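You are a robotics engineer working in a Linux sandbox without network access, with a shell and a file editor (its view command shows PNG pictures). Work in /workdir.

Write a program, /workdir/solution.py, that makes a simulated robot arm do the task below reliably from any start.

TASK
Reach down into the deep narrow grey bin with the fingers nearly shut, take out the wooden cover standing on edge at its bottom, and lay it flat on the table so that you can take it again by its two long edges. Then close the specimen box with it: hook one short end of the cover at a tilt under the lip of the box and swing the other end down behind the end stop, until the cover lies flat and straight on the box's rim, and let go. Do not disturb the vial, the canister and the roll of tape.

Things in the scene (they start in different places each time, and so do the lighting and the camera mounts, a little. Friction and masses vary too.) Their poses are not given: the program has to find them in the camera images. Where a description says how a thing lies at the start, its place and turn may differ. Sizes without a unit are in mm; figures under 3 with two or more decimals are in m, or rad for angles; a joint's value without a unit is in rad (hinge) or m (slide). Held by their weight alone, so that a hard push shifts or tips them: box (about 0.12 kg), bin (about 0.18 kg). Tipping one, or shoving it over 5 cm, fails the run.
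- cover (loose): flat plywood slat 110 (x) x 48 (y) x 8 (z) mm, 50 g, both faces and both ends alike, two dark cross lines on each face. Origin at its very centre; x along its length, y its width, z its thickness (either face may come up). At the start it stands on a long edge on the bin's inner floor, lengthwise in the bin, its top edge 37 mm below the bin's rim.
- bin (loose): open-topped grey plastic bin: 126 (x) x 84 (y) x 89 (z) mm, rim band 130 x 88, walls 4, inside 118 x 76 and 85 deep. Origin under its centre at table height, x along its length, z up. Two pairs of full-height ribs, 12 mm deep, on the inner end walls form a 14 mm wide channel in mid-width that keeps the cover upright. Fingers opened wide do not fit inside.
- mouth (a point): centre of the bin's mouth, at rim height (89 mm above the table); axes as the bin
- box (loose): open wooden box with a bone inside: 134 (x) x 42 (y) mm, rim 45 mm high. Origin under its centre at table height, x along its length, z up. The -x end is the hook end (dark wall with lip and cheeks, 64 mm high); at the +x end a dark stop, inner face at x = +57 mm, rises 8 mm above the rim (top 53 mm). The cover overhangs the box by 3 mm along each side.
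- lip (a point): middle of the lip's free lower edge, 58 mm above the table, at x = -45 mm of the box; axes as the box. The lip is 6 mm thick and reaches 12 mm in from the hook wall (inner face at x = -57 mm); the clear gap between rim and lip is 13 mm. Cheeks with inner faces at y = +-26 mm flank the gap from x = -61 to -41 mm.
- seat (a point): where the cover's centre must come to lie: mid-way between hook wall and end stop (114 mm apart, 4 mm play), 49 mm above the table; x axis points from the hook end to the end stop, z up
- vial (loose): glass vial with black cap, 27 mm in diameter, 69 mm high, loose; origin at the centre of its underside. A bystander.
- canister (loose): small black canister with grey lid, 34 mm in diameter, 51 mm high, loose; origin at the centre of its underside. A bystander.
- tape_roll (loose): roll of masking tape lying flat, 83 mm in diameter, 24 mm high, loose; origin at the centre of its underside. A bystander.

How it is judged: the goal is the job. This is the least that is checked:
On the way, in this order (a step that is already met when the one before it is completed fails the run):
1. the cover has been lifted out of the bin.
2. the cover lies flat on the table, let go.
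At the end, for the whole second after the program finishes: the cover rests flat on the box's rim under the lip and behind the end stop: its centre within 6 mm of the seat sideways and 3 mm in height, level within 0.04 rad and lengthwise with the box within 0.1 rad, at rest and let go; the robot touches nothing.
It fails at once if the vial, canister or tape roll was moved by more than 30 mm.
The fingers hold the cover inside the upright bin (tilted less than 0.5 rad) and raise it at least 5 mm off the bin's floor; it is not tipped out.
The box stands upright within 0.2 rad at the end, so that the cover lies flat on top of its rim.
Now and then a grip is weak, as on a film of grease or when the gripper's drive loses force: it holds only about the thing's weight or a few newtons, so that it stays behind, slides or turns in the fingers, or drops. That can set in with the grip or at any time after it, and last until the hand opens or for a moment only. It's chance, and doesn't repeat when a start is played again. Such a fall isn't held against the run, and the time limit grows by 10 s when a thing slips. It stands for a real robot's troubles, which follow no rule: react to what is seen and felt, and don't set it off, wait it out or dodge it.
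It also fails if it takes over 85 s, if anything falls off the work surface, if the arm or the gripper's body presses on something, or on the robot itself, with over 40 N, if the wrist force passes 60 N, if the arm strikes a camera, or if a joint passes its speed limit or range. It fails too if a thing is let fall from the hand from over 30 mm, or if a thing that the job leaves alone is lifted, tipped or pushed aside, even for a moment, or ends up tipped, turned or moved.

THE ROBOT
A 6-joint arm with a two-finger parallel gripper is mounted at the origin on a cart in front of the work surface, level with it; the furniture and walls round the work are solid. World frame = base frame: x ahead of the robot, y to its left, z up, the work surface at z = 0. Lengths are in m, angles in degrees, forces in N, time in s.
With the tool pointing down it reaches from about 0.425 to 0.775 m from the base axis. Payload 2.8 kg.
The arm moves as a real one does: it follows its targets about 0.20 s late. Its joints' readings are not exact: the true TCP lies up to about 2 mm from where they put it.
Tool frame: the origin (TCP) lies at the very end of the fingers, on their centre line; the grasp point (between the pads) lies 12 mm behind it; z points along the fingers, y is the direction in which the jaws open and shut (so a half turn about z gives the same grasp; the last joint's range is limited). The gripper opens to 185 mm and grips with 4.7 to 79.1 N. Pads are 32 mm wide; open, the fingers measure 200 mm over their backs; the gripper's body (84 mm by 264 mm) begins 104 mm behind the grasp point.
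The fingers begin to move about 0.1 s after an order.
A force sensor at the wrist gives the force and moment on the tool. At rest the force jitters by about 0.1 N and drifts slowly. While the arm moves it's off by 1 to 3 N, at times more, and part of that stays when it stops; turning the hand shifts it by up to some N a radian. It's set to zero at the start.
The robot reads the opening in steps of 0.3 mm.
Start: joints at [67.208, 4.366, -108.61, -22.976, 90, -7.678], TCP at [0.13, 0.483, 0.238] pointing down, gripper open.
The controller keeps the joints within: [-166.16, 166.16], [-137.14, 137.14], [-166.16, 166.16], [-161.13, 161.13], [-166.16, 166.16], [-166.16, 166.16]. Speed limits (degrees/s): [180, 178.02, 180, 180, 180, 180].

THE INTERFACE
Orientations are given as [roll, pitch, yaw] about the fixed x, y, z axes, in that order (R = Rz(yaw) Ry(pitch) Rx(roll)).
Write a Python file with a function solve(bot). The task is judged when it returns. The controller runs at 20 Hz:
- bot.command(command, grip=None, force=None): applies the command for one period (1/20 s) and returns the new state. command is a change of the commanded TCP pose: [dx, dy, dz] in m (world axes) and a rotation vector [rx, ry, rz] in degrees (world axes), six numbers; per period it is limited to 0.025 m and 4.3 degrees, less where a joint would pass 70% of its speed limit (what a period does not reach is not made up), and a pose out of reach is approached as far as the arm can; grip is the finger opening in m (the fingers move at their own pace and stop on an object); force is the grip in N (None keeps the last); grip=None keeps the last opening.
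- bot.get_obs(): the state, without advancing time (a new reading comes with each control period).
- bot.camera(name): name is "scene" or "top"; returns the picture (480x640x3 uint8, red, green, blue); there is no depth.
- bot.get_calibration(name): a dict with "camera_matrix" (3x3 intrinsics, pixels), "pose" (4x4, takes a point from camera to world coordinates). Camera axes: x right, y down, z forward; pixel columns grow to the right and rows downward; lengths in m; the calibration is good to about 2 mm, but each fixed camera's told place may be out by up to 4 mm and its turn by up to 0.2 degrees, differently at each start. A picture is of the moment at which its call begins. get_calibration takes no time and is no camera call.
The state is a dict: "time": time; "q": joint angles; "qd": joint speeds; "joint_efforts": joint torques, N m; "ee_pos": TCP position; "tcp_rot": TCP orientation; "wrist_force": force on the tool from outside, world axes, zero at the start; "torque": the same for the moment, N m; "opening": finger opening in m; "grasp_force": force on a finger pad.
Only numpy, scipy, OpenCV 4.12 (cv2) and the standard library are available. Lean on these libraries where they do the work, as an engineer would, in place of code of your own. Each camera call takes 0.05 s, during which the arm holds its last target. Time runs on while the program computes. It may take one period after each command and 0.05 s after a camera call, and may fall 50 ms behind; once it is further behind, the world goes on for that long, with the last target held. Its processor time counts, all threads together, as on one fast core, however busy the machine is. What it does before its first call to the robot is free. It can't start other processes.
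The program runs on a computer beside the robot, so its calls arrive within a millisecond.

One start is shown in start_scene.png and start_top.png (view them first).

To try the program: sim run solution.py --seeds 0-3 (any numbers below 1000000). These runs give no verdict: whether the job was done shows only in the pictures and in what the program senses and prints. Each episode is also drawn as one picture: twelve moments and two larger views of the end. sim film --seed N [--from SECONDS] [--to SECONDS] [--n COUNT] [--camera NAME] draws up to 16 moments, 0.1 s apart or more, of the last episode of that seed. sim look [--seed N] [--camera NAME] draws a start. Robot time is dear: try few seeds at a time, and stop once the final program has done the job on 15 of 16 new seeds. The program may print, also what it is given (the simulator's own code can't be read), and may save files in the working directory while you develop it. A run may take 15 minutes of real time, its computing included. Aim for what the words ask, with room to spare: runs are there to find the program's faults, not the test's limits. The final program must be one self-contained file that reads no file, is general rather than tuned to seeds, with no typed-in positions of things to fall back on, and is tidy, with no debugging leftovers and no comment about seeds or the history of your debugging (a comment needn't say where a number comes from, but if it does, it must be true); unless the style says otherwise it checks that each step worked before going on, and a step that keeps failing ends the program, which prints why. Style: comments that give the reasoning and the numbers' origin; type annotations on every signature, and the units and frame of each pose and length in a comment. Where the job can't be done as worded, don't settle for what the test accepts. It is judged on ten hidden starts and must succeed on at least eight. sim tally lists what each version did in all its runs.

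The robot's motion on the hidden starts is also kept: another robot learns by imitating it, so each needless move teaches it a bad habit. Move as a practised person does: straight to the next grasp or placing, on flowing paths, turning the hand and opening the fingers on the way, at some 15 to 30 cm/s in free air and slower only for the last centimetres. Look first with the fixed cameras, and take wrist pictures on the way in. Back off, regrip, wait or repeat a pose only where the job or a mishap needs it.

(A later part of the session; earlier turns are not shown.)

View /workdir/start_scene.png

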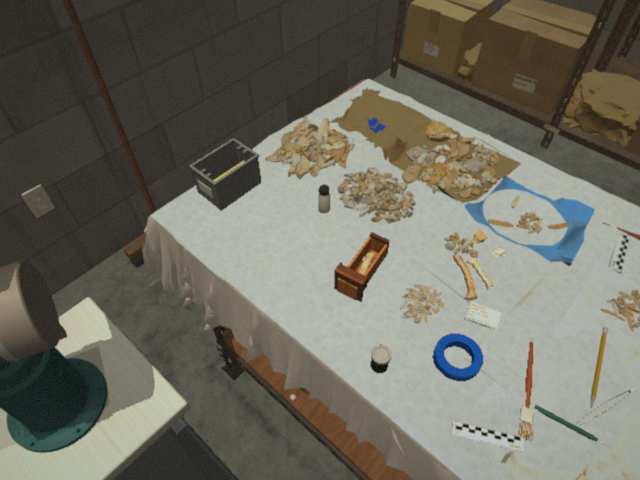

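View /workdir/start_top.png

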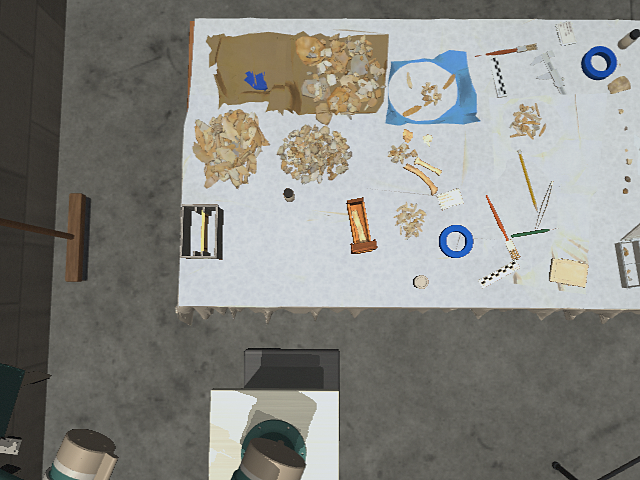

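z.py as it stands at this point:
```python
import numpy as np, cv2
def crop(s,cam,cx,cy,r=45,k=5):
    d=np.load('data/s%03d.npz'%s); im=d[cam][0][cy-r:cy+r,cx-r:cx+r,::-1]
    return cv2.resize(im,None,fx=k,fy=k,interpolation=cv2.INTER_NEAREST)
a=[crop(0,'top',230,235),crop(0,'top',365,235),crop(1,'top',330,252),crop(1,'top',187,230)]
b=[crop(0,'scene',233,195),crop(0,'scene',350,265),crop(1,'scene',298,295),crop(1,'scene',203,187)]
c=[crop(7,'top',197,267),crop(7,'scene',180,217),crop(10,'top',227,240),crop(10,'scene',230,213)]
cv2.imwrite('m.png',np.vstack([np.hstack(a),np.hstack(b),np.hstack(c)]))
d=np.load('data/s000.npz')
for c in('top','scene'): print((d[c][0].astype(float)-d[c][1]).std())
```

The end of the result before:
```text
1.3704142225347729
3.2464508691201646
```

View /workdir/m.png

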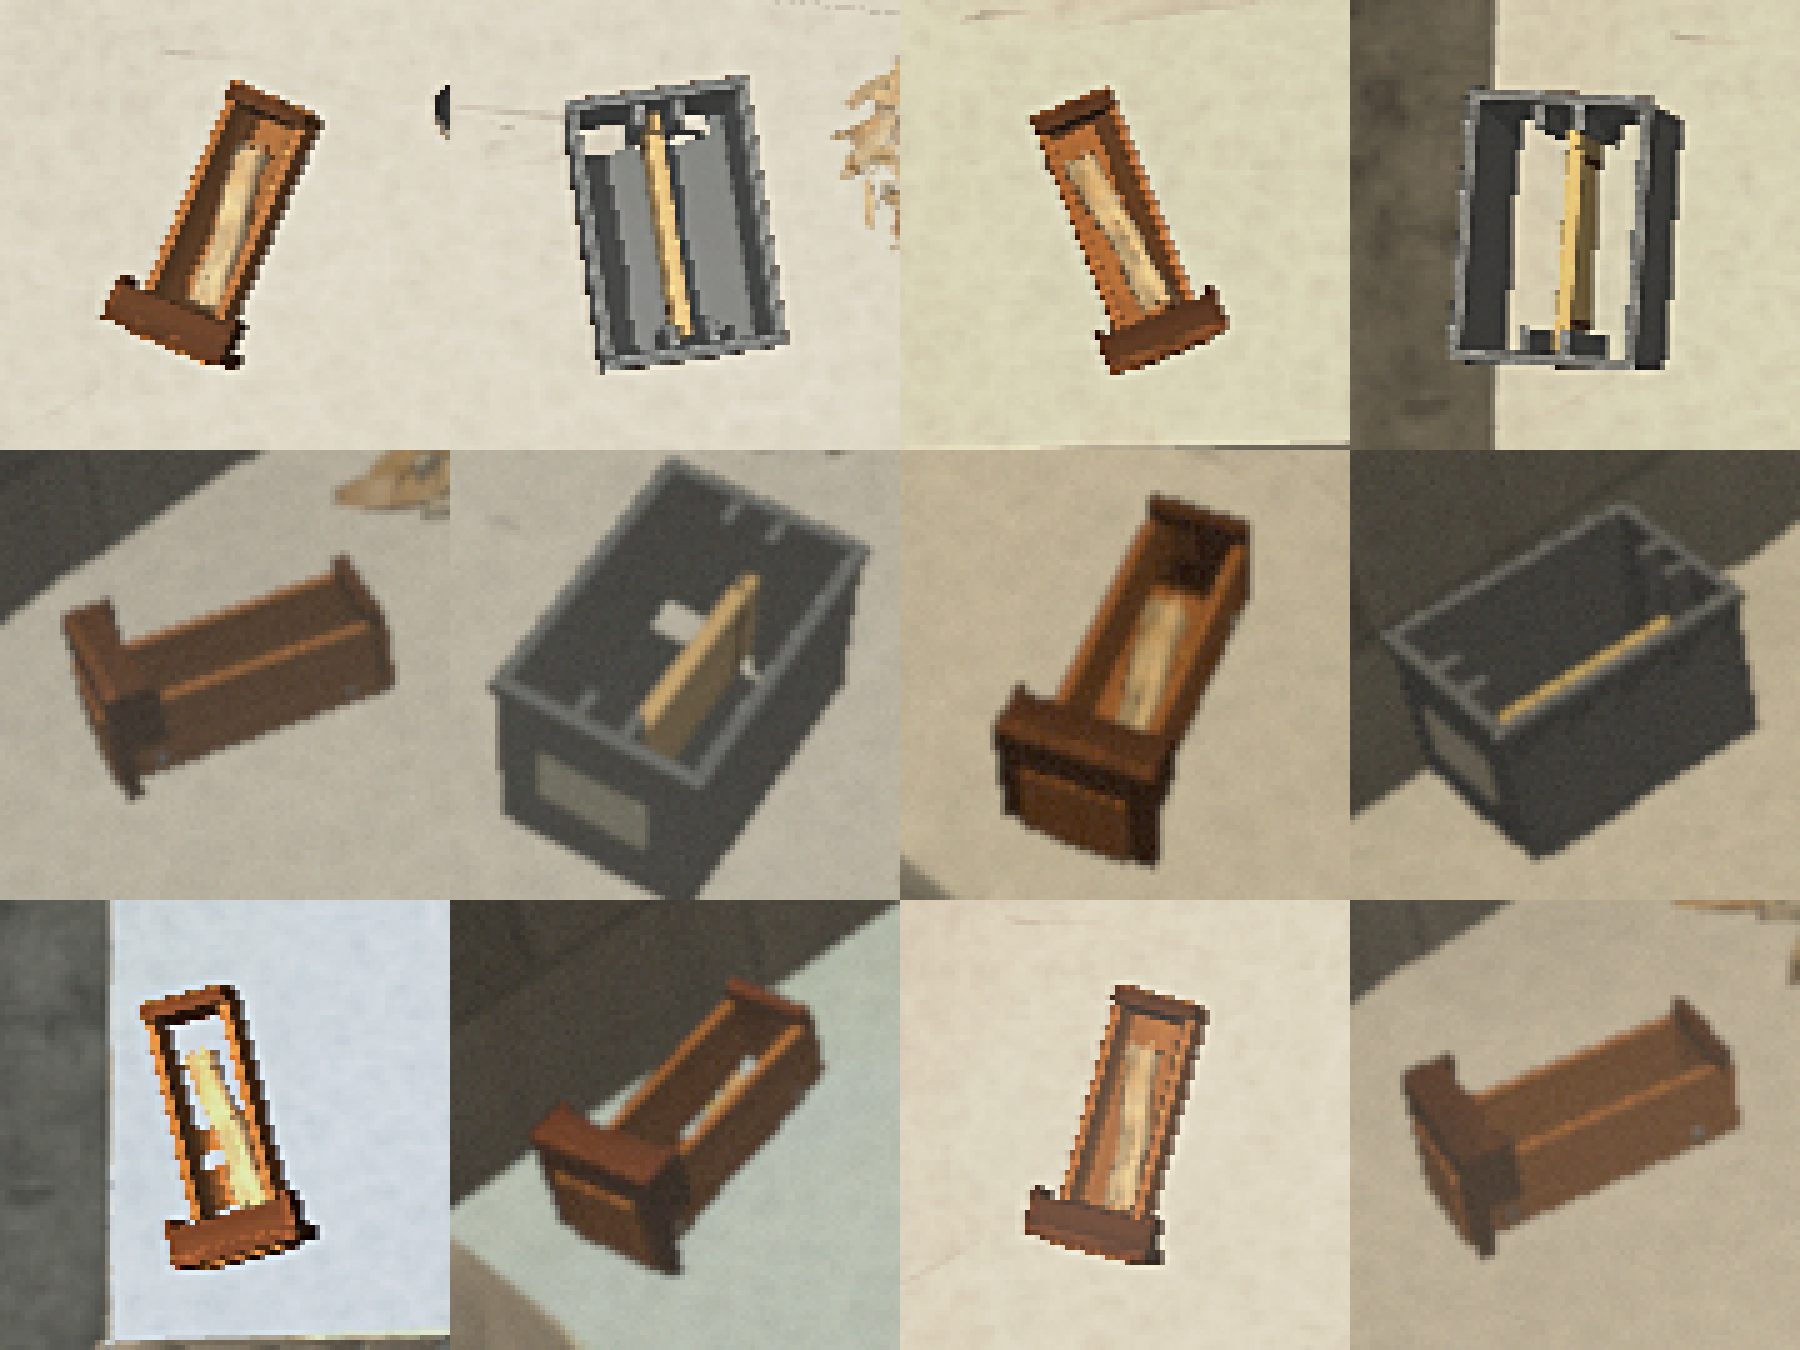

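```bash
cd /workdir; cat > ex1.py <<'E'
import numpy as np, pickle
from scipy.spatial.transform import Rotation as Ro
def solve(bot):
    cal={n:bot.get_calibration(n) for n in("scene","top")}
    def back(u,v,z):
        K=cal['top']['camera_matrix'];T=cal['top']['pose']; d=T[:3,:3]@np.linalg.solve(K,[u,v,1]); return T[:3,3]+d*(z-T[2,3])/d[2]
    a=back(320+652/5-90-.5,190+115/5-.5,.052); b=back(320+686/5-90-.5,190+335/5-.5,.052)
    c=(a+b)/2; yaw=np.degrees(np.arctan2(*(a-b)[1::-1])); print(a,b,yaw)
    o=bot.get_obs(); S=dict(p=o['ee_pos'].copy(),R=Ro.from_euler('xyz',o['tcp_rot'],degrees=True))
    log=[];pics=[]
    def step(p,R,g=None,f=None):
        o=bot.command(np.r_[p-S['p'],(R*S['R'].inv()).as_rotvec(degrees=True)],g,f); S['p']=p;S['R']=R
        log.append((o,p,R.as_matrix())); return o
    def go(p,R,T,g=None,f=None,w=8):
        p0,R0=S['p'],S['R']; rv=(R*R0.inv()).as_rotvec(); n=int(T*20); p=np.array(p,float)
        for i in range(1,n+1):
            s=i/n; s=s*s*(3-2*s); step(p0+(p-p0)*s,Ro.from_rotvec(rv*s)*R0,g,f)
        for i in range(w): o=step(p,R,g,f)
        o=bot.get_obs()
        print('%.2f'%o['time'],np.round((o['ee_pos']-p)*1e3,2),np.round(o['wrist_force'],2),round(o['opening'],4),round(o['grasp_force'],1),np.round(o['q'],1))
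        pics.append((o,bot.camera('scene'),bot.camera('top')))
    D=lambda y,t=0,p=0:Ro.from_euler('z',y,degrees=True)*Ro.from_euler('xy',[180+t,p],degrees=True)
    go([c[0],c[1],.13],D(yaw),2.5,.03)
    go([c[0],c[1],.034],D(yaw),1.2)
    go([c[0],c[1],.034],D(yaw),.3,0,20)
    go([c[0],c[1],.14],D(yaw),1.)
    go([.46,.03,.12],D(0,-22),1.)
    go([.46,.03,.030],D(0,-22),1.)
    go([.46,.03,.030],D(0,-22),.2,.03)
    go([.46,.043,.012],D(0,0),1.,.08)
    go([.46,.043,.05],D(0,0),.6,.08)
    go([.46,.043,.003],D(0,0),.6,.08)
    go([.46,.043,.003],D(0,0),.4,.0)
    go([.46,.043,.08],D(0,0),.6,.0)
    go([.53,.19,.085],D(-22,0,-9),1.,.0)
    go([.46,.043,.003],D(0,0),1.2,.0)
    go([.46,.043,.003],D(0,0),.4,.08)
    go([.42,.25,.2],D(20,0),1.2,.08)
    pickle.dump((cal,log,pics),open('/workdir/data/ex1.pkl','wb'))
E
sim run ex1.py --seeds 0; ls pics
```

```text
seed 0: ran (23.5 s)
  peaks (forces smoothed over 0.04 s; joint_speed as a share of its limit): {'wrist_N': 48.31, 'joint_speed': 0.42}
  printed:
    [ 0.59019077 -0.2018705   0.052     ] [ 0.48289301 -0.21814505  0.052     ] 8.624687579349903
    2.90 [-0.4   1.1   1.37] [ 4.42 -4.13 -0.01] 0.03 0.0 [ -28.    24.5 -107.1  -41.8   90.   -36.7]
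    4.60 [0.4  0.28 1.38] [ 4.31 -3.93  0.04] 0.03 0.0 [ -28.    37.1 -112.6  -59.8   90.   -36.6]
    5.40 [0.22 0.41 0.84] [ 4.07 -4.06  0.4 ] 0.0078 20.0 [ -28.    37.1 -112.6  -59.8   90.1  -36.6]
    6.90 [-0.34  0.73 -0.53] [ 4.   -4.03 -0.27] 0.0078 20.0 [ -28.    23.7 -106.1  -39.8   90.1  -36.6]
    8.40 [ 1.98 -0.76  2.02] [ 4.42 -5.17 -0.25] 0.0081 7.0 [   8.1   15.4 -127.8  -50.1   68.3    8.8]
    9.90 [0.41 0.44 1.5 ] [ 4.29 -5.   -0.47] 0.0081 7.0 [   8.4   32.2 -133.5  -72.5   68.2    9. ]
    10.60 [0.25 0.49 0.85] [ 4.6  -4.98  0.13] 0.03 0.0 [   8.4   32.3 -133.5  -72.6   68.2    9. ]
    12.10 [0.21 0.68 0.89] [ 4.4  -4.96 -0.04] 0.0799 0.0 [  -2.8   33.7 -137.5  -81.3   89.9   -2.9]
    13.20 [-0.56  0.47 -0.22] [ 4.4  -4.74  0.13] 0.0799 0.0 [  -2.9   25.4 -136.1  -71.4   90.    -2.9]
    14.30 [1.15 0.4  1.94] [ 4.42 -4.7   0.23] 0.0799 0.0 [  -2.9   35.7 -137.6  -83.5   90.    -2.9]
    15.20 [0.33 0.52 0.9 ] [ 3.4  -5.08  2.89] 0.0477 20.0 [  -2.9   35.8 -137.7  -83.6   90.    -2.9]
    16.30 [-1.36  0.59 -1.57] [ 4.45 -5.03 -0.58] 0.0477 20.0 [  -2.9   19.3 -134.2  -63.4   90.    -2.9]
    17.80 [-0.14 -0.92  1.02] [ 4.14 -6.65  0.56] 0.0477 20.0 [  15.6   30.  -121.2  -68.3   84.5   37.2]
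    19.50 [11.66  4.62  9.81] [ 4.27  8.61 46.58] 0.0218 29.2 [  -2.5   35.4 -137.   -84.3   90.2   -2.7]
    20.40 [11.32  4.14  9.43] [ 4.82  5.93 44.33] 0.0799 20.7 [  -2.5   35.4 -137.   -84.3   90.2   -2.9]
    22.10 [ 0.34 -0.8  -1.07] [ 3.89 -3.05  0.38] 0.0799 0.0 [  22.8    5.8 -116.3  -32.    89.9    2.9]
seed 0 drawn, picture: /workdir/pics/film_15_0.png
1 run
film_15_0.png
look_1.png
look_2.png
look_3.png
look_4.png
look_5.png
look_6.png
```

View /workdir/pics/film_15_0.png

```bash
cd /workdir; cat > z.py <<'E'
import numpy as np, cv2, pickle
cal,log,pics=pickle.load(open('data/ex1.pkl','rb'))
def proj(n,p):
    T=cal[n]['pose'];q=cal[n]['camera_matrix']@(T[:3,:3].T@(p-T[:3,3]));return q[:2]/q[2]
for j,n in((1,'scene'),(2,'top')):
    ims=[]
    for i in (0,3,4,5,6,7,8,10,11,12,13,15):
        o=pics[i][0]; u,v=proj(n,o['ee_pos']+[0,0,.04]).astype(int)
        im=cv2.getRectSubPix(pics[i][j],(150,150),(u+.5,v+.5))[...,::-1]
        im=cv2.resize(im,None,fx=3,fy=3,interpolation=cv2.INTER_CUBIC); cv2.putText(im,str(i),(5,20),0,.7,(0,0,255),2); ims.append(im)
    cv2.imwrite('m%d.png'%j,np.vstack([np.hstack(ims[i:i+4]) for i in range(0,12,4)]))
E
python3 z.py
```

View /workdir/m1.png

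View /workdir/m2.png

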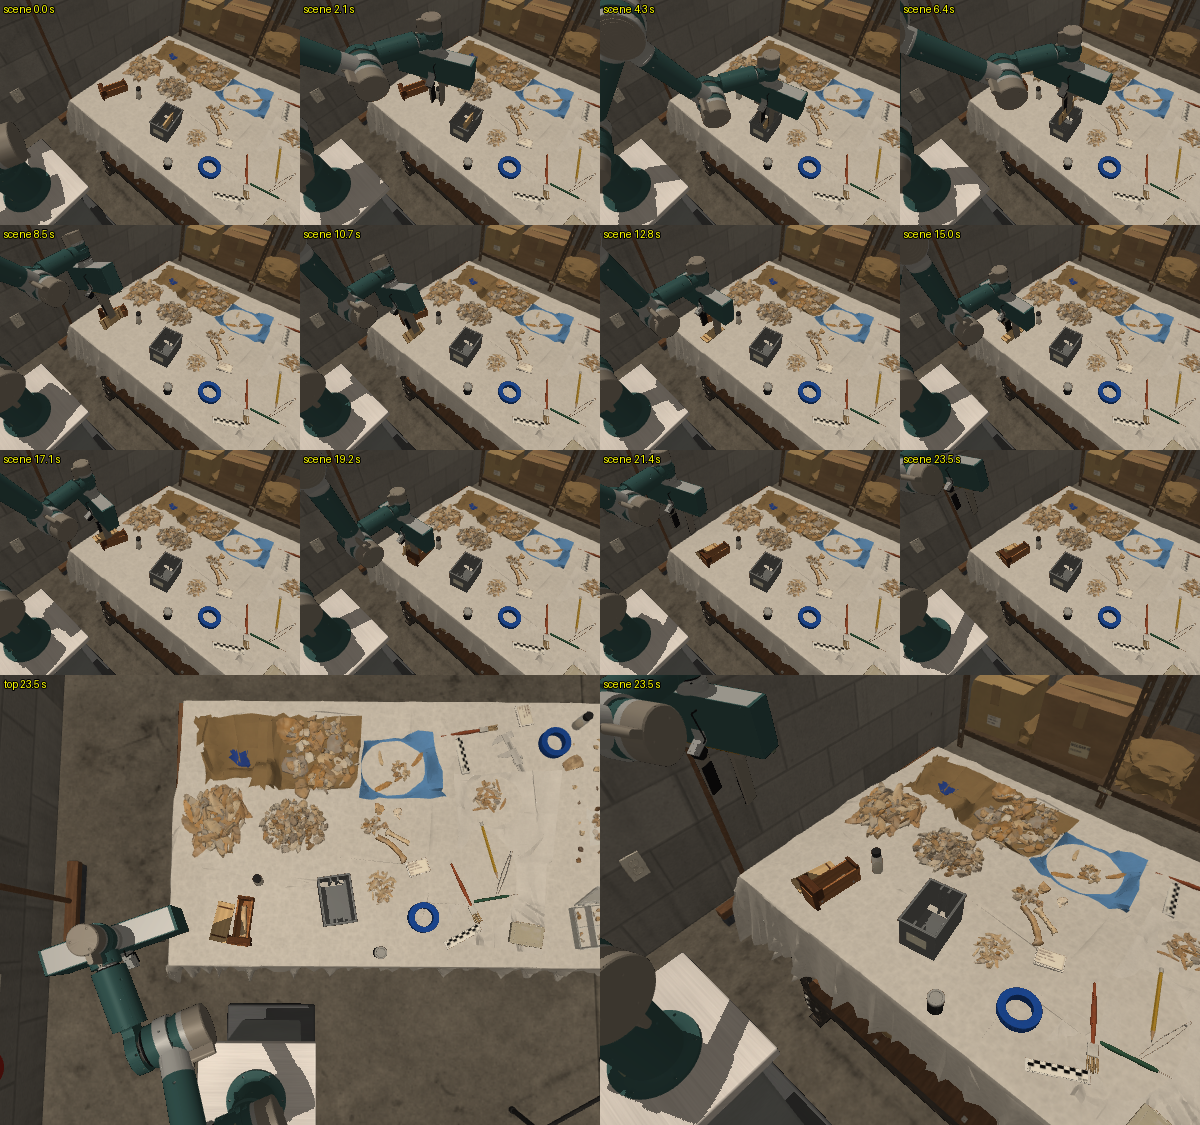

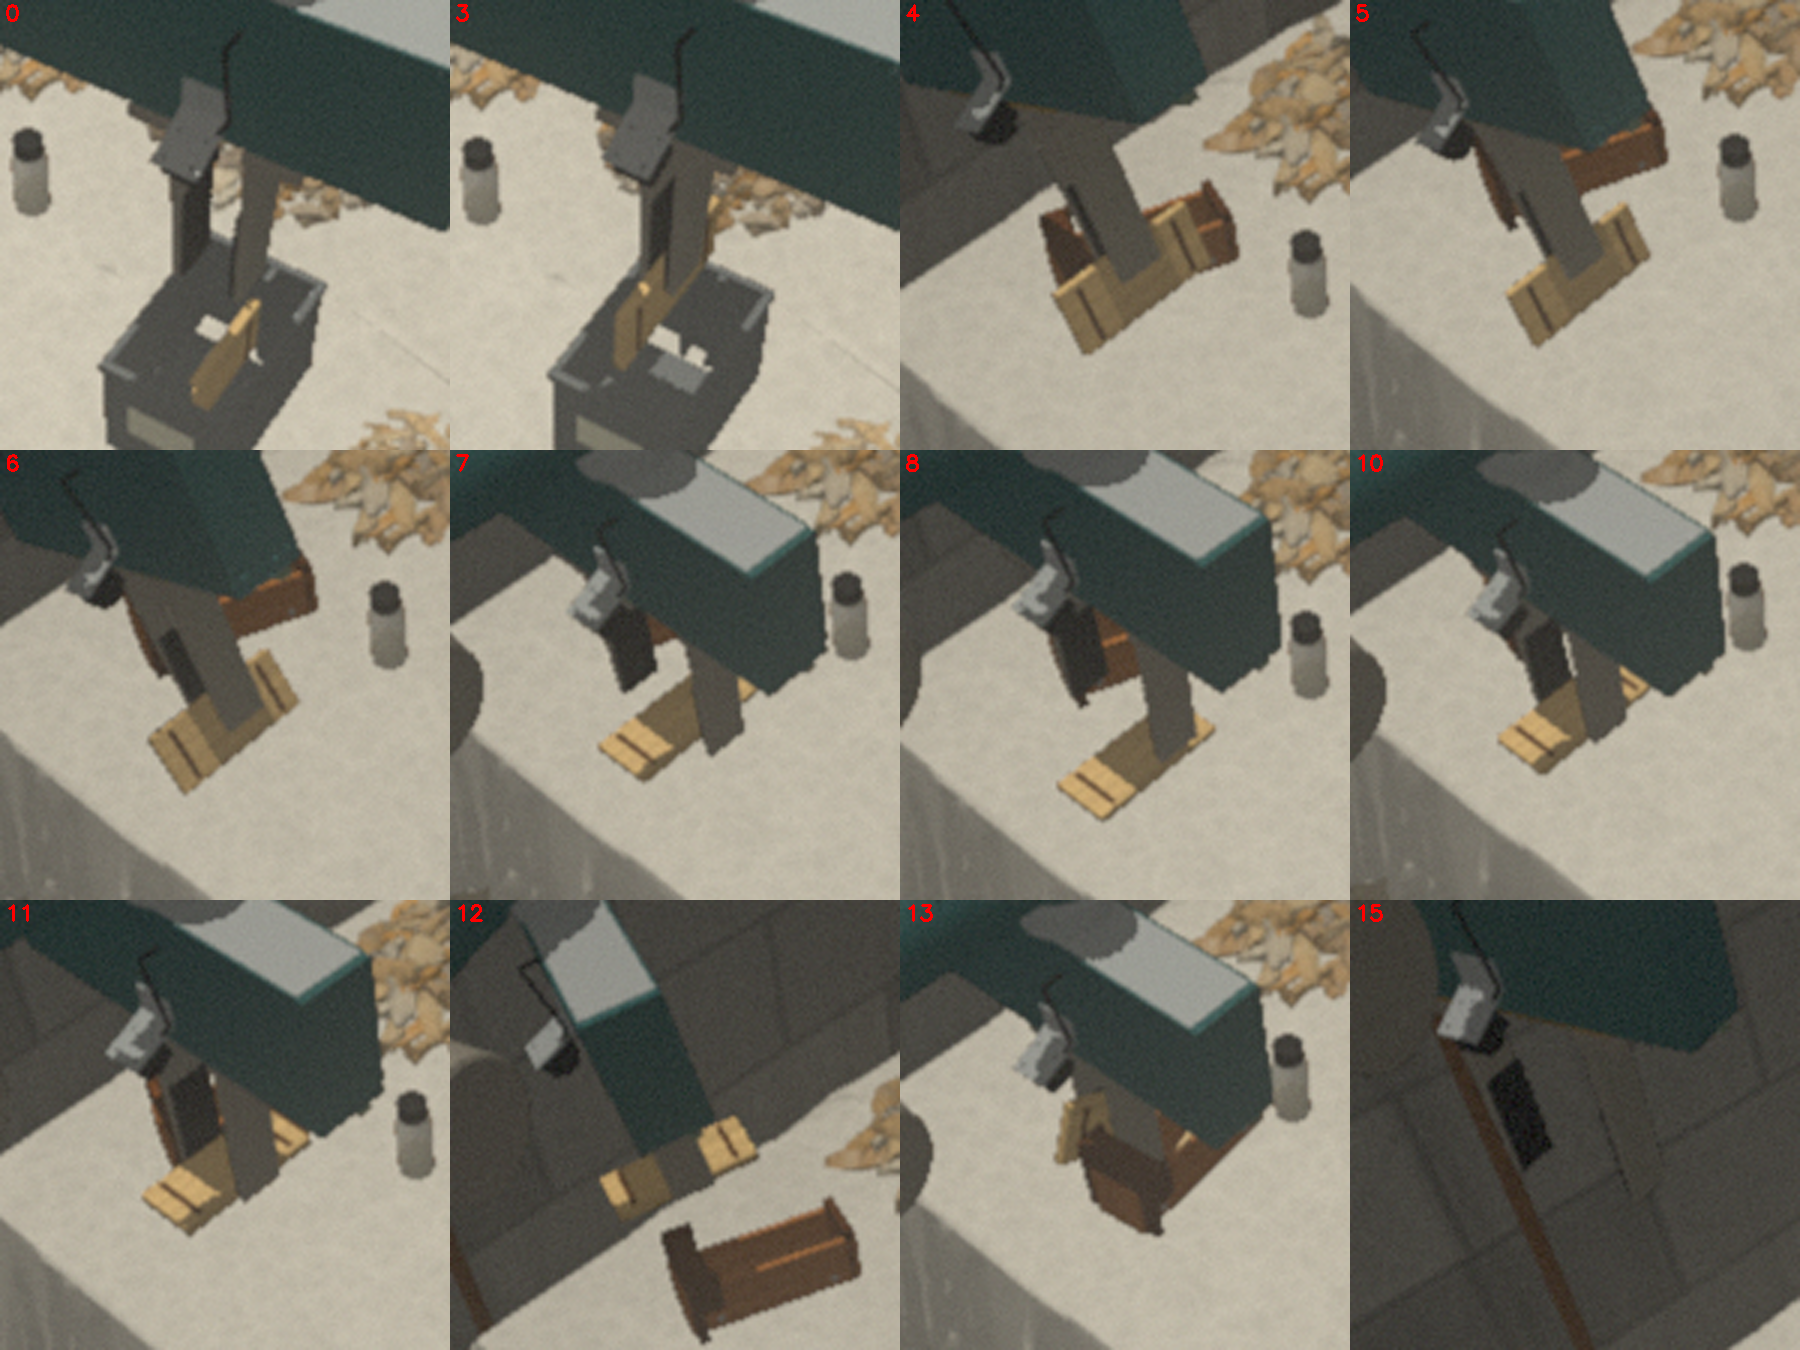

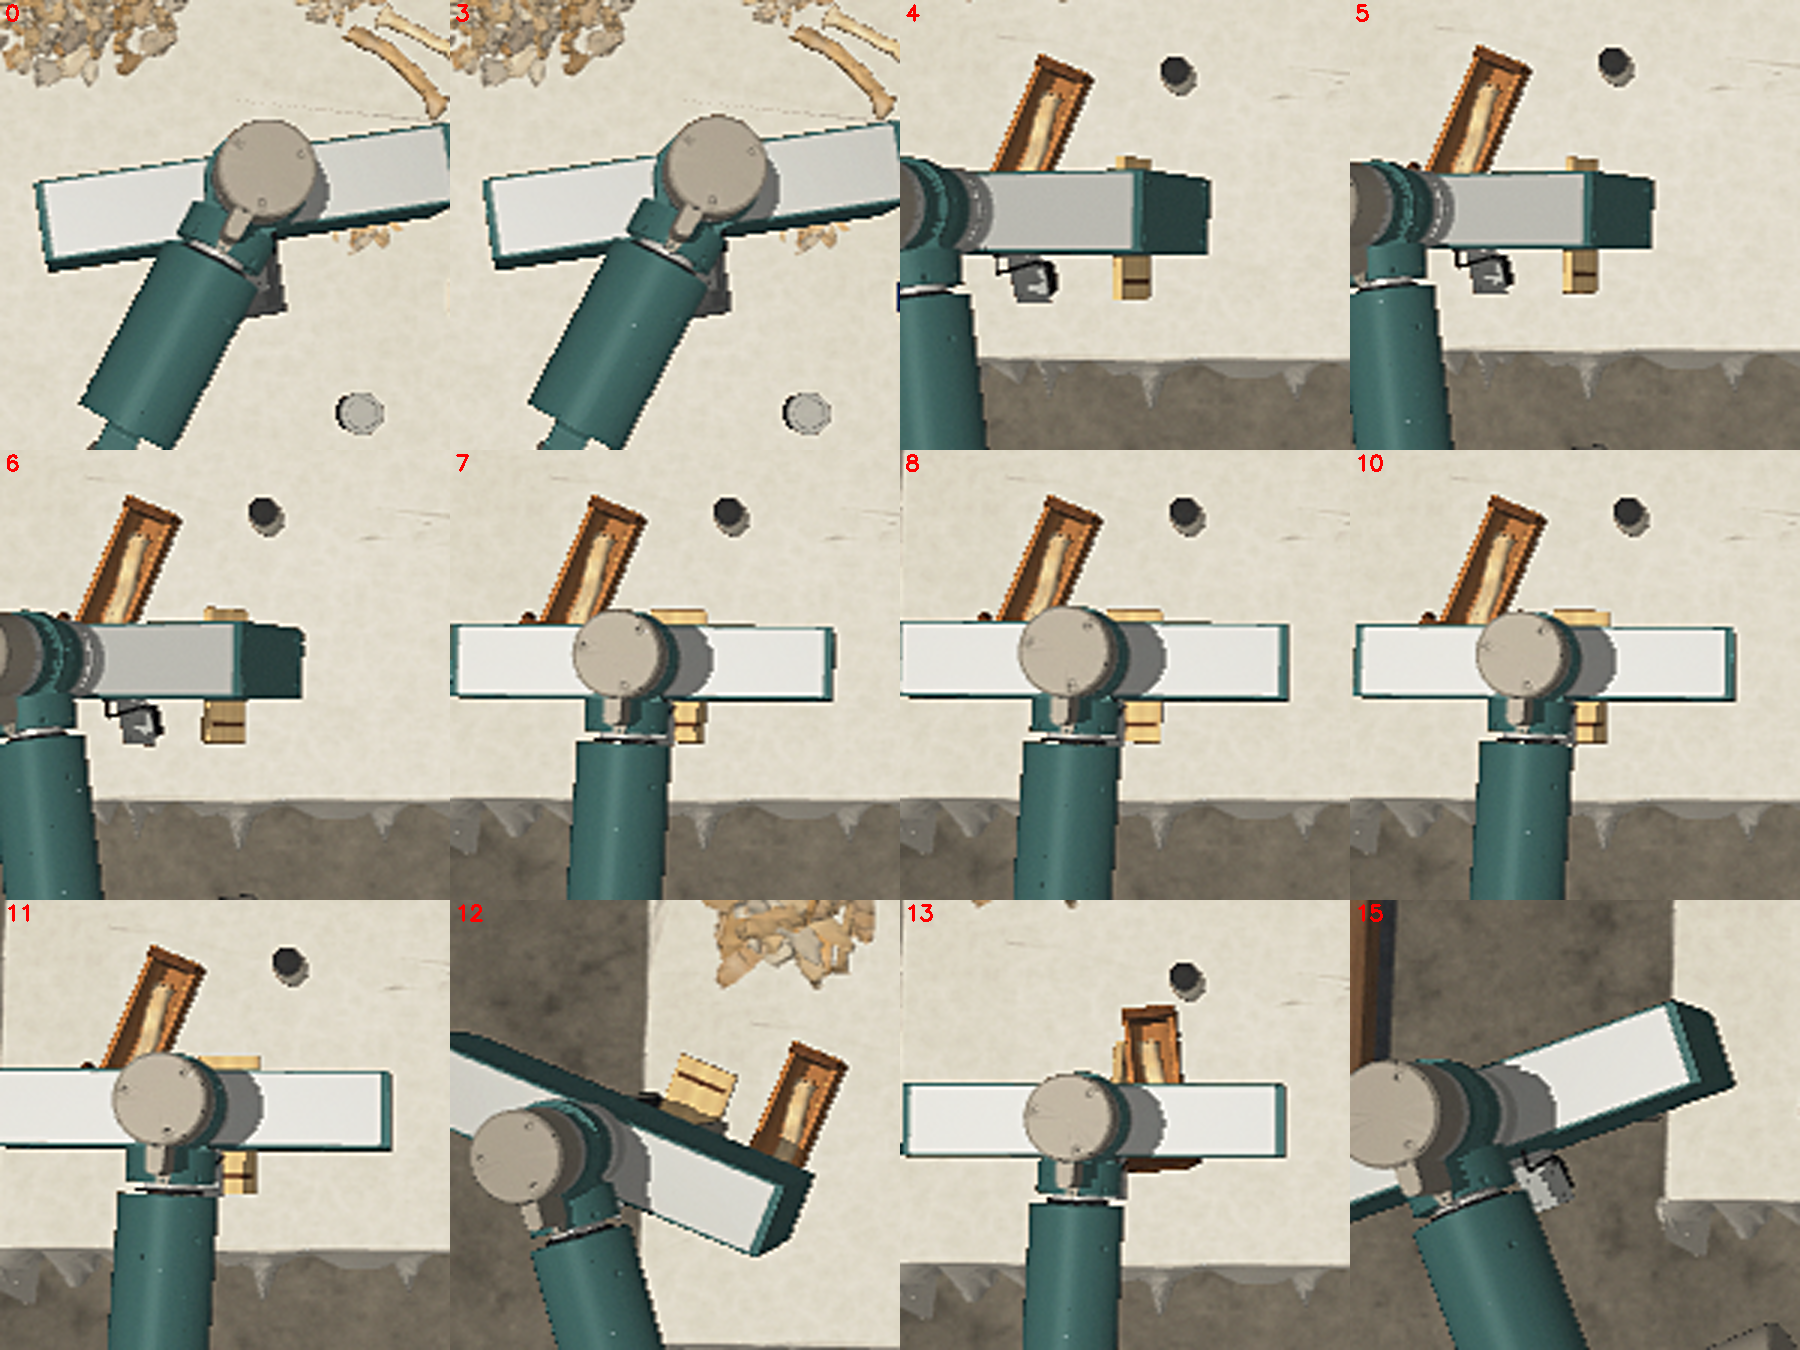

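```bash
cd /workdir; cat > z.py <<'E'
import numpy as np, cv2, pickle
np.set_printoptions(suppress=True,linewidth=200,precision=2)
from scipy.spatial.transform import Rotation as Ro
cal,log,pics=pickle.load(open('data/ex1.pkl','rb'))
t=np.array([l[0]['time'] for l in log]);P=np.array([l[0]['ee_pos'] for l in log]);C=np.array([l[1] for l in log])
for i,(o,p,R) in enumerate(log):
    if t[i]<0.4 or 2.3<t[i]<5.6 or 7<t[i]<8.5 or 13.3<t[i]<16.4:
        d=np.array([np.interp(t[i]-.2,t,C[:,k]) for k in range(3)])
        r=(Ro.from_euler('xyz',o['tcp_rot'],degrees=True)*Ro.from_matrix(R).inv()).as_rotvec(degrees=True)
        print('%.2f'%t[i],(P[i]-p)*1e3,(P[i]-d)*1e3,r,o['wrist_force'],'%.1f %.1f'%(o['opening']*1e3,o['grasp_force']))
E
python3 z.py
```

```text
0.05 [-0.5   0.81  0.1 ] [-0.5   0.81  0.1 ] [-0.    0.    0.08] [-0.03 -0.02  0.02] 184.7 0.0
0.10 [-1.92  3.21  0.46] [-0.5   0.79  0.08] [-0.01  0.    0.31] [-0.02 -0.07  0.04] 184.7 0.0
0.15 [-4.23  7.17  1.25] [-0.5   0.81  0.27] [ 0.01 -0.    0.68] [-0.11  0.35 -0.34] 180.6 0.0
0.20 [-7.02 12.16  2.61] [-0.11  0.4   0.78] [ 0.07 -0.03  1.14] [-0.9   1.18  0.38] 172.8 0.0
0.25 [-10.01  17.07   3.55] [ 0.89 -1.49  0.66] [ 0.06 -0.02  1.6 ] [-0.42  0.97  0.1 ] 164.1 0.0
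0.30 [-12.89  22.     4.3 ] [ 1.36 -2.28  0.52] [ 0.07 -0.03  2.04] [-0.84  1.    0.52] 155.1 0.0
0.35 [-15.71  26.77   4.93] [ 1.74 -2.96  0.3 ] [ 0.07 -0.02  2.53] [-0.47  2.    0.72] 145.7 0.0
2.35 [-19.08  32.34   7.12] [-1.63  2.61  2.49] [-0.11 -0.22  3.08] [ 4.62 -4.31 -0.4 ] 30.0 0.0
2.40 [-16.19  27.09   6.24] [-1.94  2.81  2.46] [-0.11 -0.22  2.59] [ 4.61 -4.53 -0.67] 30.0 0.0
2.45 [-13.11  21.57   5.34] [-2.22  3.01  2.45] [-0.12 -0.23  2.09] [ 4.48 -4.01 -0.39] 30.0 0.0
2.50 [-9.9  15.82  4.39] [-2.51  3.24  2.43] [-0.12 -0.23  1.55] [ 4.33 -4.73 -0.31] 30.0 0.0
2.55 [-6.97 10.68  3.57] [-2.76  3.5   2.45] [-0.12 -0.23  1.06] [ 4.54 -4.78 -0.1 ] 30.0 0.0
2.60 [-4.81  6.99  2.88] [-2.91  3.75  2.37] [-0.11 -0.21  0.69] [ 4.35 -5.   -0.24] 30.0 0.0
2.65 [-3.24  4.55  2.39] [-2.75  3.73  2.26] [-0.1  -0.2   0.45] [ 4.74 -4.54 -0.12] 30.0 0.0
2.70 [-2.17  3.    2.02] [-2.17  3.    2.02] [-0.1  -0.18  0.3 ] [ 4.36 -4.07 -0.39] 30.0 0.0
2.75 [-1.43  2.13  1.8 ] [-1.43  2.13  1.8 ] [-0.09 -0.17  0.21] [ 4.33 -3.99 -0.31] 30.0 0.0
2.80 [-0.97  1.59  1.62] [-0.97  1.59  1.62] [-0.08 -0.15  0.15] [ 4.47 -4.06 -0.24] 30.0 0.0
2.85 [-0.64  1.29  1.49] [-0.64  1.29  1.49] [-0.08 -0.14  0.12] [ 4.17 -4.21  0.02] 30.0 0.0
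2.90 [-0.4   1.1   1.37] [-0.4   1.1   1.37] [-0.07 -0.13  0.1 ] [ 4.42 -4.13 -0.01] 30.0 0.0
3.05 [0.   0.82 1.57] [0.   0.82 1.08] [-0.03 -0.13  0.05] [ 4.32 -3.99 -0.04] 30.0 0.0
3.10 [0.07 0.73 2.87] [0.07 0.73 0.99] [-0.02 -0.12  0.04] [ 4.46 -3.77  0.08] 30.0 0.0
3.15 [0.01 0.73 4.8 ] [0.01 0.73 0.83] [-0.01 -0.1   0.03] [ 4.35 -4.   -0.16] 30.0 0.0
3.20 [-0.15  0.78  7.08] [-0.15  0.78  0.29] [ 0.03 -0.04  0.03] [ 4.08 -4.18  0.33] 30.0 0.0
3.25 [-0.01  0.67  9.78] [-0.01  0.67 -0.5 ] [ 0.05 -0.01  0.02] [ 3.84 -3.89 -0.26] 30.0 0.0
3.30 [ 1.25 -0.03 13.42] [ 1.25 -0.03  0.31] [-0.04 -0.18  0.01] [ 4.44 -4.21  0.42] 30.0 0.0
3.35 [ 2.31 -0.62 16.72] [ 2.31 -0.62  1.11] [-0.12 -0.34  0.01] [ 4.45 -4.65  1.32] 30.0 0.0
3.40 [ 2.36 -0.68 18.76] [ 2.36 -0.68  0.98] [-0.13 -0.35  0.01] [ 4.14 -4.36  1.1 ] 30.0 0.0
3.45 [ 1.88 -0.47 19.94] [ 1.88 -0.47  0.33] [-0.1  -0.29  0.  ] [ 4.05 -4.02  0.91] 30.0 0.0
3.50 [ 1.34 -0.17 20.77] [ 1.34 -0.17 -0.34] [-0.06 -0.22  0.  ] [ 4.51 -3.71 -0.15] 30.0 0.0
3.55 [ 0.94  0.04 21.45] [ 0.94  0.04 -0.83] [-0.03 -0.16  0.  ] [ 4.37 -4.4  -0.36] 30.0 0.0
3.60 [ 0.74  0.15 22.11] [ 0.74  0.15 -1.01] [-0.01 -0.12  0.  ] [ 3.78 -3.93 -0.52] 30.0 0.0
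3.65 [ 0.73  0.16 22.65] [ 0.73  0.16 -0.96] [-0.   -0.12  0.  ] [ 3.87 -3.99 -0.12] 30.0 0.0
3.70 [ 0.76  0.14 22.97] [ 0.76  0.14 -0.81] [-0.   -0.11  0.  ] [ 4.25 -4.29  0.34] 30.0 0.0
3.75 [ 0.73  0.14 22.91] [ 0.73  0.14 -0.7 ] [ 0.  -0.1  0. ] [ 4.23 -3.97 -0.09] 30.0 0.0
3.80 [ 0.69  0.15 22.54] [ 0.69  0.15 -0.57] [ 0.01 -0.09 -0.  ] [ 4.5  -4.25  0.37] 30.0 0.0
3.85 [ 0.62  0.19 21.82] [ 0.62  0.19 -0.46] [ 0.01 -0.08 -0.  ] [ 4.65 -4.12  0.17] 30.0 0.0
3.90 [ 0.53  0.21 20.77] [ 0.53  0.21 -0.34] [ 0.02 -0.06 -0.  ] [ 4.4  -4.33 -0.65] 30.0 0.0
3.95 [ 0.49  0.27 19.43] [ 0.49  0.27 -0.18] [ 0.03 -0.06 -0.  ] [ 4.25 -3.73 -0.34] 30.0 0.0
4.00 [ 0.39  0.3  17.73] [ 0.39  0.3  -0.05] [ 0.04 -0.04 -0.  ] [ 3.72 -3.64 -0.3 ] 30.0 0.0
4.05 [ 0.3   0.36 15.7 ] [0.3  0.36 0.09] [ 0.04 -0.02  0.  ] [ 4.34 -4.04 -0.14] 30.0 0.0
4.10 [ 0.21  0.38 13.39] [0.21 0.38 0.28] [ 0.05 -0.01 -0.  ] [ 4.42 -4.34 -0.28] 30.0 0.0
4.15 [ 0.15  0.45 10.83] [0.15 0.45 0.55] [ 0.05 -0.02 -0.  ] [ 4.28 -4.23 -0.44] 30.0 0.0
4.20 [0.05 0.47 7.96] [0.05 0.47 0.85] [ 0.05 -0.01 -0.  ] [ 4.52 -4.28 -0.04] 30.0 0.0
4.25 [-0.04  0.52  5.29] [-0.04  0.52  1.16] [ 0.05 -0.01 -0.  ] [ 4.36 -4.29 -0.17] 30.0 0.0
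4.30 [-0.08  0.55  3.44] [-0.08  0.55  1.55] [ 0.05 -0.02 -0.  ] [ 4.35 -4.09 -0.35] 30.0 0.0
4.35 [-0.04  0.51  2.31] [-0.04  0.51  1.83] [ 0.04 -0.04 -0.  ] [ 4.16 -4.21 -0.57] 30.0 0.0
4.40 [0.1  0.48 1.78] [0.1  0.48 1.78] [ 0.02 -0.07  0.  ] [ 3.94 -3.94 -0.18] 30.0 0.0
4.45 [0.26 0.37 1.59] [0.26 0.37 1.59] [-0.   -0.11  0.  ] [ 4.29 -3.9  -0.21] 30.0 0.0
4.50 [0.36 0.32 1.51] [0.36 0.32 1.51] [-0.01 -0.13 -0.  ] [ 4.32 -4.    0.06] 30.0 0.0
4.55 [0.43 0.27 1.47] [0.43 0.27 1.47] [-0.02 -0.15 -0.  ] [ 4.3  -3.9   0.11] 30.0 0.0
4.60 [0.4  0.28 1.38] [0.4  0.28 1.38] [-0.02 -0.15 -0.  ] [ 4.31 -3.93  0.04] 30.0 0.0
4.75 [0.35 0.34 1.14] [0.35 0.34 1.14] [-0.02 -0.14 -0.  ] [ 4.2  -4.18  0.22] 30.0 0.0
4.80 [0.29 0.34 1.03] [0.29 0.34 1.03] [-0.01 -0.13 -0.  ] [ 4.22 -3.98 -0.05] 30.0 0.0
4.85 [0.27 0.35 0.98] [0.27 0.35 0.98] [-0.01 -0.13 -0.  ] [ 4.2  -4.17 -0.02] 25.9 0.0
4.90 [0.25 0.39 0.92] [0.25 0.39 0.92] [-0.01 -0.12 -0.  ] [ 4.23 -3.97  0.01] 18.4 0.0
4.95 [0.24 0.42 0.88] [0.24 0.42 0.88] [-0.   -0.12  0.  ] [ 4.38 -3.62 -0.12] 9.7 0.3
5.00 [0.25 0.43 0.87] [0.25 0.43 0.87] [-0.   -0.12  0.  ] [ 4.19 -4.35 -0.06] 7.8 20.0
5.05 [0.24 0.43 0.86] [0.24 0.43 0.86] [ 0.   -0.12 -0.  ] [ 4.01 -4.14  0.53] 7.8 20.0
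5.10 [0.23 0.42 0.86] [0.23 0.42 0.86] [-0.   -0.12 -0.  ] [ 4.11 -4.16  0.41] 7.8 20.0
5.15 [0.22 0.43 0.84] [0.22 0.43 0.84] [-0.   -0.12 -0.  ] [ 4.05 -4.11  0.43] 7.8 20.0
5.20 [0.23 0.41 0.85] [0.23 0.41 0.85] [ 0.   -0.12 -0.  ] [ 4.05 -4.14  0.35] 7.8 20.0
5.25 [0.24 0.41 0.85] [0.24 0.41 0.85] [-0.   -0.12 -0.  ] [ 4.04 -4.33  0.45] 7.8 20.0
5.30 [0.24 0.4  0.86] [0.24 0.4  0.86] [-0.   -0.12 -0.  ] [ 4.18 -4.05  0.4 ] 7.8 20.0
5.35 [0.25 0.41 0.88] [0.25 0.41 0.88] [-0.   -0.12 -0.  ] [ 4.21 -4.    0.69] 7.8 20.0
5.40 [0.22 0.41 0.84] [0.22 0.41 0.84] [ 0.   -0.12 -0.  ] [ 4.07 -4.06  0.4 ] 7.8 20.0
5.55 [0.23 0.42 0.08] [0.23 0.42 0.85] [-0.   -0.12 -0.  ] [ 4.16 -4.22  0.65] 7.8 20.0
7.05 [ 0.45 -1.14  0.25] [-0.1  0.6  0.1] [ 0.19 -0.04  0.04] [ 4.22 -4.14 -0.47] 7.8 20.0
7.10 [ 2.07 -6.14  0.85] [-0.07  0.58  0.29] [ 0.64 -0.02  0.22] [ 4.18 -3.77 -0.79] 7.8 20.0
7.15 [  4.66 -14.04   2.03] [ 0.2  -0.04  0.87] [ 1.33 -0.02  0.37] [ 4.44 -4.88 -0.48] 8.1 8.4
7.20 [  8.16 -23.6    3.89] [0.57 0.2  1.91] [ 2.09 -0.1   0.5 ] [ 4.68 -5.73 -0.13] 8.1 7.2
7.25 [ 11.44 -33.36   5.42] [0.04 2.4  2.44] [ 2.73 -0.14  0.71] [ 4.7  -6.18 -0.17] 8.1 7.0
7.30 [ 14.03 -41.7    6.  ] [-0.36  3.42  2.24] [ 3.47 -0.07  0.95] [ 4.67 -6.09 -0.45] 8.1 7.0
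7.35 [ 16.34 -49.03   6.34] [-0.58  4.01  1.92] [4.16 0.03 1.18] [ 5.31 -5.99  0.27] 8.1 7.0
7.40 [ 18.48 -55.23   6.64] [-0.51  4.29  1.68] [4.76 0.13 1.4 ] [ 4.4  -5.46  0.6 ] 8.1 7.0
7.45 [ 20.36 -60.2    6.94] [-0.23  4.37  1.56] [5.26 0.22 1.58] [ 4.19 -4.53 -0.27] 8.1 7.0
7.50 [ 21.82 -63.84   7.14] [0.08 4.33 1.46] [5.65 0.31 1.72] [ 4.39 -5.26 -0.13] 8.1 7.0
7.55 [ 22.82 -66.05   7.16] [0.4  4.28 1.3 ] [5.93 0.4  1.83] [ 5.39 -4.95 -0.61] 8.1 7.0
7.60 [ 23.29 -66.94   7.05] [0.64 4.1  1.13] [6.09 0.49 1.88] [ 4.44 -4.7  -1.06] 8.1 7.0
7.65 [ 23.29 -66.48   6.82] [0.87 3.85 0.96] [6.14 0.56 1.9 ] [ 3.47 -5.24 -0.79] 8.1 7.0
7.70 [ 22.76 -64.7    6.47] [1.02 3.47 0.79] [6.06 0.63 1.86] [ 4.15 -3.99 -1.33] 8.1 7.0
7.75 [ 21.78 -61.63   6.05] [1.19 2.93 0.67] [5.86 0.66 1.79] [ 3.36 -4.1  -0.12] 8.1 7.0
7.80 [ 20.32 -57.28   5.57] [1.34 2.24 0.61] [5.52 0.67 1.67] [ 4.51 -3.4  -0.48] 8.1 7.0
7.85 [ 19.11 -51.66   5.58] [2.19 1.38 1.16] [5.04 0.5  1.52] [ 4.42 -3.71 -0.82] 8.1 7.0
7.90 [ 17.84 -44.69   5.82] [3.45 0.43 2.06] [4.44 0.23 1.34] [ 4.36 -2.79  0.43] 8.1 7.0
7.95 [ 15.35 -36.31   5.37] [ 3.94 -0.55  2.39] [3.72 0.11 1.1 ] [ 3.74 -3.15 -0.22] 8.1 7.0
8.00 [ 12.25 -26.56   4.64] [ 4.29 -1.6   2.56] [ 2.87 -0.    0.83] [ 3.27 -3.51 -0.78] 8.1 7.0
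8.05 [  9.32 -17.27   4.  ] [ 4.67 -2.69  2.78] [ 2.05 -0.13  0.58] [ 3.8  -2.64 -1.32] 8.1 7.0
8.10 [  6.96 -10.52   3.43] [ 4.82 -3.8   2.87] [ 1.44 -0.21  0.41] [ 4.03 -3.1  -0.37] 8.1 7.0
8.15 [ 5.25 -6.08  3.01] [ 4.69 -4.34  2.87] [ 1.01 -0.27  0.28] [ 3.51 -4.   -0.77] 8.1 7.0
8.20 [ 4.05 -3.56  2.68] [ 4.05 -3.56  2.68] [ 0.69 -0.3   0.17] [ 3.84 -4.02 -0.53] 8.1 7.0
8.25 [ 3.21 -2.19  2.43] [ 3.21 -2.19  2.43] [ 0.46 -0.31  0.08] [ 4.25 -4.88 -0.57] 8.1 7.0
8.30 [ 2.62 -1.45  2.23] [ 2.62 -1.45  2.23] [ 0.31 -0.3   0.01] [ 4.48 -4.91 -0.62] 8.1 7.0
8.35 [ 2.28 -1.02  2.14] [ 2.28 -1.02  2.14] [ 0.21 -0.31 -0.04] [ 4.1  -5.27 -0.26] 8.1 7.0
8.40 [ 1.98 -0.76  2.02] [ 1.98 -0.76  2.02] [ 0.15 -0.3  -0.06] [ 4.42 -5.17 -0.25] 8.1 7.0
13.35 [-0.25  0.48  1.13] [-0.25  0.48  0.2 ] [-0.01 -0.04  0.  ] [ 4.36 -4.89  0.1 ] 79.9 0.0
13.40 [-0.18  0.47  3.76] [-0.18  0.47  0.28] [-0.01 -0.05 -0.  ] [ 4.26 -4.86 -0.04] 79.9 0.0
13.45 [-0.16  0.46  7.64] [-0.16  0.46  0.6 ] [-0.01 -0.05  0.  ] [ 4.13 -4.79  0.07] 79.9 0.0
13.50 [ 0.27  0.45 12.42] [0.27 0.45 0.86] [-0.02 -0.13  0.  ] [ 3.62 -4.67  0.03] 79.9 0.0
13.55 [ 1.98  0.35 17.48] [1.98 0.35 0.72] [-0.03 -0.4  -0.  ] [ 4.13 -4.52  1.02] 79.9 0.0
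13.60 [ 3.75  0.28 21.4 ] [3.75 0.28 1.38] [-0.04 -0.62  0.  ] [ 4.83 -4.77  1.1 ] 79.9 0.0
13.65 [ 4.49  0.23 23.53] [4.49 0.23 1.55] [-0.05 -0.68 -0.  ] [ 4.37 -4.81  0.72] 79.9 0.0
13.70 [ 4.34  0.25 24.08] [4.34 0.25 1.45] [-0.04 -0.62  0.  ] [ 4.47 -4.9   0.35] 79.9 0.0
13.75 [ 4.03  0.27 23.48] [4.03 0.27 1.51] [-0.04 -0.55  0.  ] [ 4.19 -4.55  0.49] 79.9 0.0
13.80 [ 3.72  0.29 21.76] [3.72 0.29 1.74] [-0.03 -0.48  0.  ] [ 3.98 -5.55  0.64] 79.9 0.0
13.85 [ 3.44  0.28 18.85] [3.44 0.28 2.1 ] [-0.03 -0.42  0.  ] [ 4.02 -4.74  0.23] 79.9 0.0
13.90 [ 3.12  0.29 14.72] [3.12 0.29 2.53] [-0.03 -0.35 -0.  ] [ 3.95 -5.21 -0.11] 79.9 0.0
13.95 [ 2.78  0.31 10.35] [2.78 0.31 3.01] [-0.03 -0.28 -0.  ] [ 3.69 -4.86 -0.18] 79.9 0.0
14.00 [2.41 0.32 7.01] [2.41 0.32 3.53] [-0.02 -0.23 -0.  ] [ 4.42 -4.5  -0.06] 79.9 0.0
14.05 [2.03 0.34 4.75] [2.03 0.34 3.82] [-0.02 -0.2  -0.  ] [ 4.17 -4.52 -0.41] 79.9 0.0
14.10 [1.67 0.38 3.39] [1.67 0.38 3.39] [-0.02 -0.19  0.  ] [ 4.18 -4.64  0.17] 79.9 0.0
14.15 [1.45 0.4  2.67] [1.45 0.4  2.67] [-0.02 -0.2   0.  ] [ 4.24 -4.45 -0.06] 79.9 0.0
14.20 [1.33 0.38 2.31] [1.33 0.38 2.31] [-0.02 -0.22 -0.  ] [ 4.43 -4.73  0.08] 79.9 0.0
14.25 [1.25 0.38 2.12] [1.25 0.38 2.12] [-0.02 -0.23 -0.  ] [ 4.35 -4.83  0.24] 79.9 0.0
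14.30 [1.15 0.4  1.94] [1.15 0.4  1.94] [-0.02 -0.23 -0.  ] [ 4.42 -4.7   0.23] 79.9 0.0
14.45 [0.72 0.42 1.41] [0.72 0.42 1.41] [-0.02 -0.19 -0.  ] [ 4.32 -4.89  0.13] 79.9 0.0
14.50 [0.61 0.42 1.27] [0.61 0.42 1.27] [-0.02 -0.17 -0.  ] [ 4.4  -4.71  0.22] 79.9 0.0
14.55 [0.5  0.46 1.15] [0.5  0.46 1.15] [-0.02 -0.16  0.  ] [ 4.35 -4.87  0.16] 75.8 0.0
14.60 [0.41 0.45 1.05] [0.41 0.45 1.05] [-0.02 -0.14  0.  ] [ 4.41 -4.74  0.2 ] 68.3 0.0
14.65 [0.36 0.44 0.98] [0.36 0.44 0.98] [-0.02 -0.14 -0.  ] [ 4.36 -4.96  0.08] 59.6 0.0
14.70 [0.32 0.47 0.94] [0.32 0.47 0.94] [-0.01 -0.13  0.  ] [ 4.53 -4.4   0.15] 50.5 0.0
14.75 [0.33 0.53 0.92] [0.33 0.53 0.92] [-0.   -0.13  0.  ] [ 3.97 -5.04  0.93] 47.7 20.0
14.80 [0.3  0.54 0.89] [0.3  0.54 0.89] [-0.   -0.13  0.  ] [ 3.96 -5.04  1.02] 47.7 20.0
14.85 [0.32 0.52 0.91] [0.32 0.52 0.91] [-0.   -0.13 -0.  ] [ 3.97 -5.09  1.31] 47.7 20.0
14.90 [0.32 0.51 0.91] [0.32 0.51 0.91] [-0.   -0.13 -0.  ] [ 3.77 -5.03  1.53] 47.7 20.0
14.95 [0.34 0.52 0.92] [0.34 0.52 0.92] [-0.   -0.14  0.  ] [ 3.75 -4.98  1.66] 47.7 20.0
15.00 [0.32 0.51 0.91] [0.32 0.51 0.91] [-0.   -0.13 -0.  ] [ 3.69 -5.    1.96] 47.7 20.0
15.05 [0.32 0.5  0.9 ] [0.32 0.5  0.9 ] [-0.   -0.13 -0.  ] [ 3.72 -5.02  2.31] 47.7 20.0
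15.10 [0.34 0.54 0.91] [0.34 0.54 0.91] [-0.   -0.14  0.  ] [ 3.74 -4.88  2.5 ] 47.7 20.0
15.15 [0.34 0.51 0.91] [0.34 0.51 0.91] [-0.   -0.14  0.  ] [ 3.39 -4.98  2.64] 47.7 20.0
15.20 [0.33 0.52 0.9 ] [0.33 0.52 0.9 ] [-0.   -0.13  0.  ] [ 3.4  -5.08  2.89] 47.7 20.0
15.35 [ 0.34  0.51 -0.62] [0.34 0.51 0.9 ] [-0.   -0.13  0.  ] [ 3.4  -5.09  3.55] 47.7 20.0
15.40 [ 0.34  0.52 -4.79] [0.34 0.52 0.91] [-0.   -0.14 -0.  ] [ 3.4  -4.96  3.42] 47.7 20.0
15.45 [  0.26   0.54 -11.11] [0.26 0.54 0.42] [-0.   -0.12  0.  ] [ 4.89 -4.71 -0.48] 47.7 20.0
15.50 [ -0.88   0.58 -18.75] [-0.88  0.58  0.2 ] [ 0.01  0.09 -0.  ] [ 4.65 -5.04 -1.35] 47.7 20.0
15.55 [ -2.41   0.66 -25.84] [-2.41  0.66  1.61] [ 0.02  0.35 -0.  ] [ 4.24 -5.3  -2.24] 47.7 20.0
15.60 [ -3.73   0.72 -31.33] [-3.73  0.72  1.47] [ 0.03  0.52 -0.  ] [ 4.98 -5.24 -1.27] 47.7 20.0
15.65 [ -4.89   0.8  -35.22] [-4.89  0.8   0.78] [0.04 0.65 0.  ] [ 4.46 -5.64 -1.89] 47.7 20.0
15.70 [ -5.09   0.81 -36.95] [-5.09  0.81  0.12] [ 0.04  0.67 -0.  ] [ 4.09 -4.82 -1.2 ] 47.7 20.0
15.75 [ -4.6    0.77 -36.45] [-4.6   0.77 -0.45] [ 0.03  0.6  -0.  ] [ 5.08 -5.1  -1.  ] 47.7 20.0
15.80 [ -3.94   0.74 -33.87] [-3.94  0.74 -1.07] [ 0.03  0.5  -0.  ] [ 4.63 -4.45 -0.45] 47.7 20.0
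15.85 [ -3.3    0.7  -29.23] [-3.3   0.7  -1.79] [ 0.02  0.39 -0.  ] [ 4.71 -4.66 -0.33] 47.7 20.0
15.90 [ -2.67   0.67 -22.48] [-2.67  0.67 -2.52] [0.02 0.26 0.  ] [ 4.76 -4.72 -0.09] 47.7 20.0
15.95 [ -2.17   0.65 -15.42] [-2.17  0.65 -3.39] [0.01 0.15 0.  ] [ 4.51 -4.55  0.4 ] 47.7 20.0
16.00 [-1.76  0.64 -9.94] [-1.76  0.64 -4.24] [0.01 0.04 0.  ] [ 4.4  -4.82  1.18] 47.7 20.0
16.05 [-1.69  0.63 -6.38] [-1.69  0.63 -4.86] [0. 0. 0.] [ 4.42 -5.17  0.61] 47.7 20.0
16.10 [-1.89  0.64 -4.42] [-1.89  0.64 -4.42] [0.01 0.05 0.  ] [ 4.56 -4.77  0.09] 47.7 20.0
16.15 [-1.95  0.64 -3.29] [-1.95  0.64 -3.29] [ 0.01  0.1  -0.  ] [ 4.42 -4.84 -0.48] 47.7 20.0
16.20 [-1.83  0.62 -2.56] [-1.83  0.62 -2.56] [ 0.01  0.13 -0.  ] [ 4.4  -5.01 -0.61] 47.7 20.0
16.25 [-1.62  0.61 -2.03] [-1.62  0.61 -2.03] [ 0.01  0.14 -0.  ] [ 4.47 -4.97 -0.44] 47.7 20.0
16.30 [-1.36  0.59 -1.57] [-1.36  0.59 -1.57] [ 0.01  0.12 -0.  ] [ 4.45 -5.03 -0.58] 47.7 20.0
```

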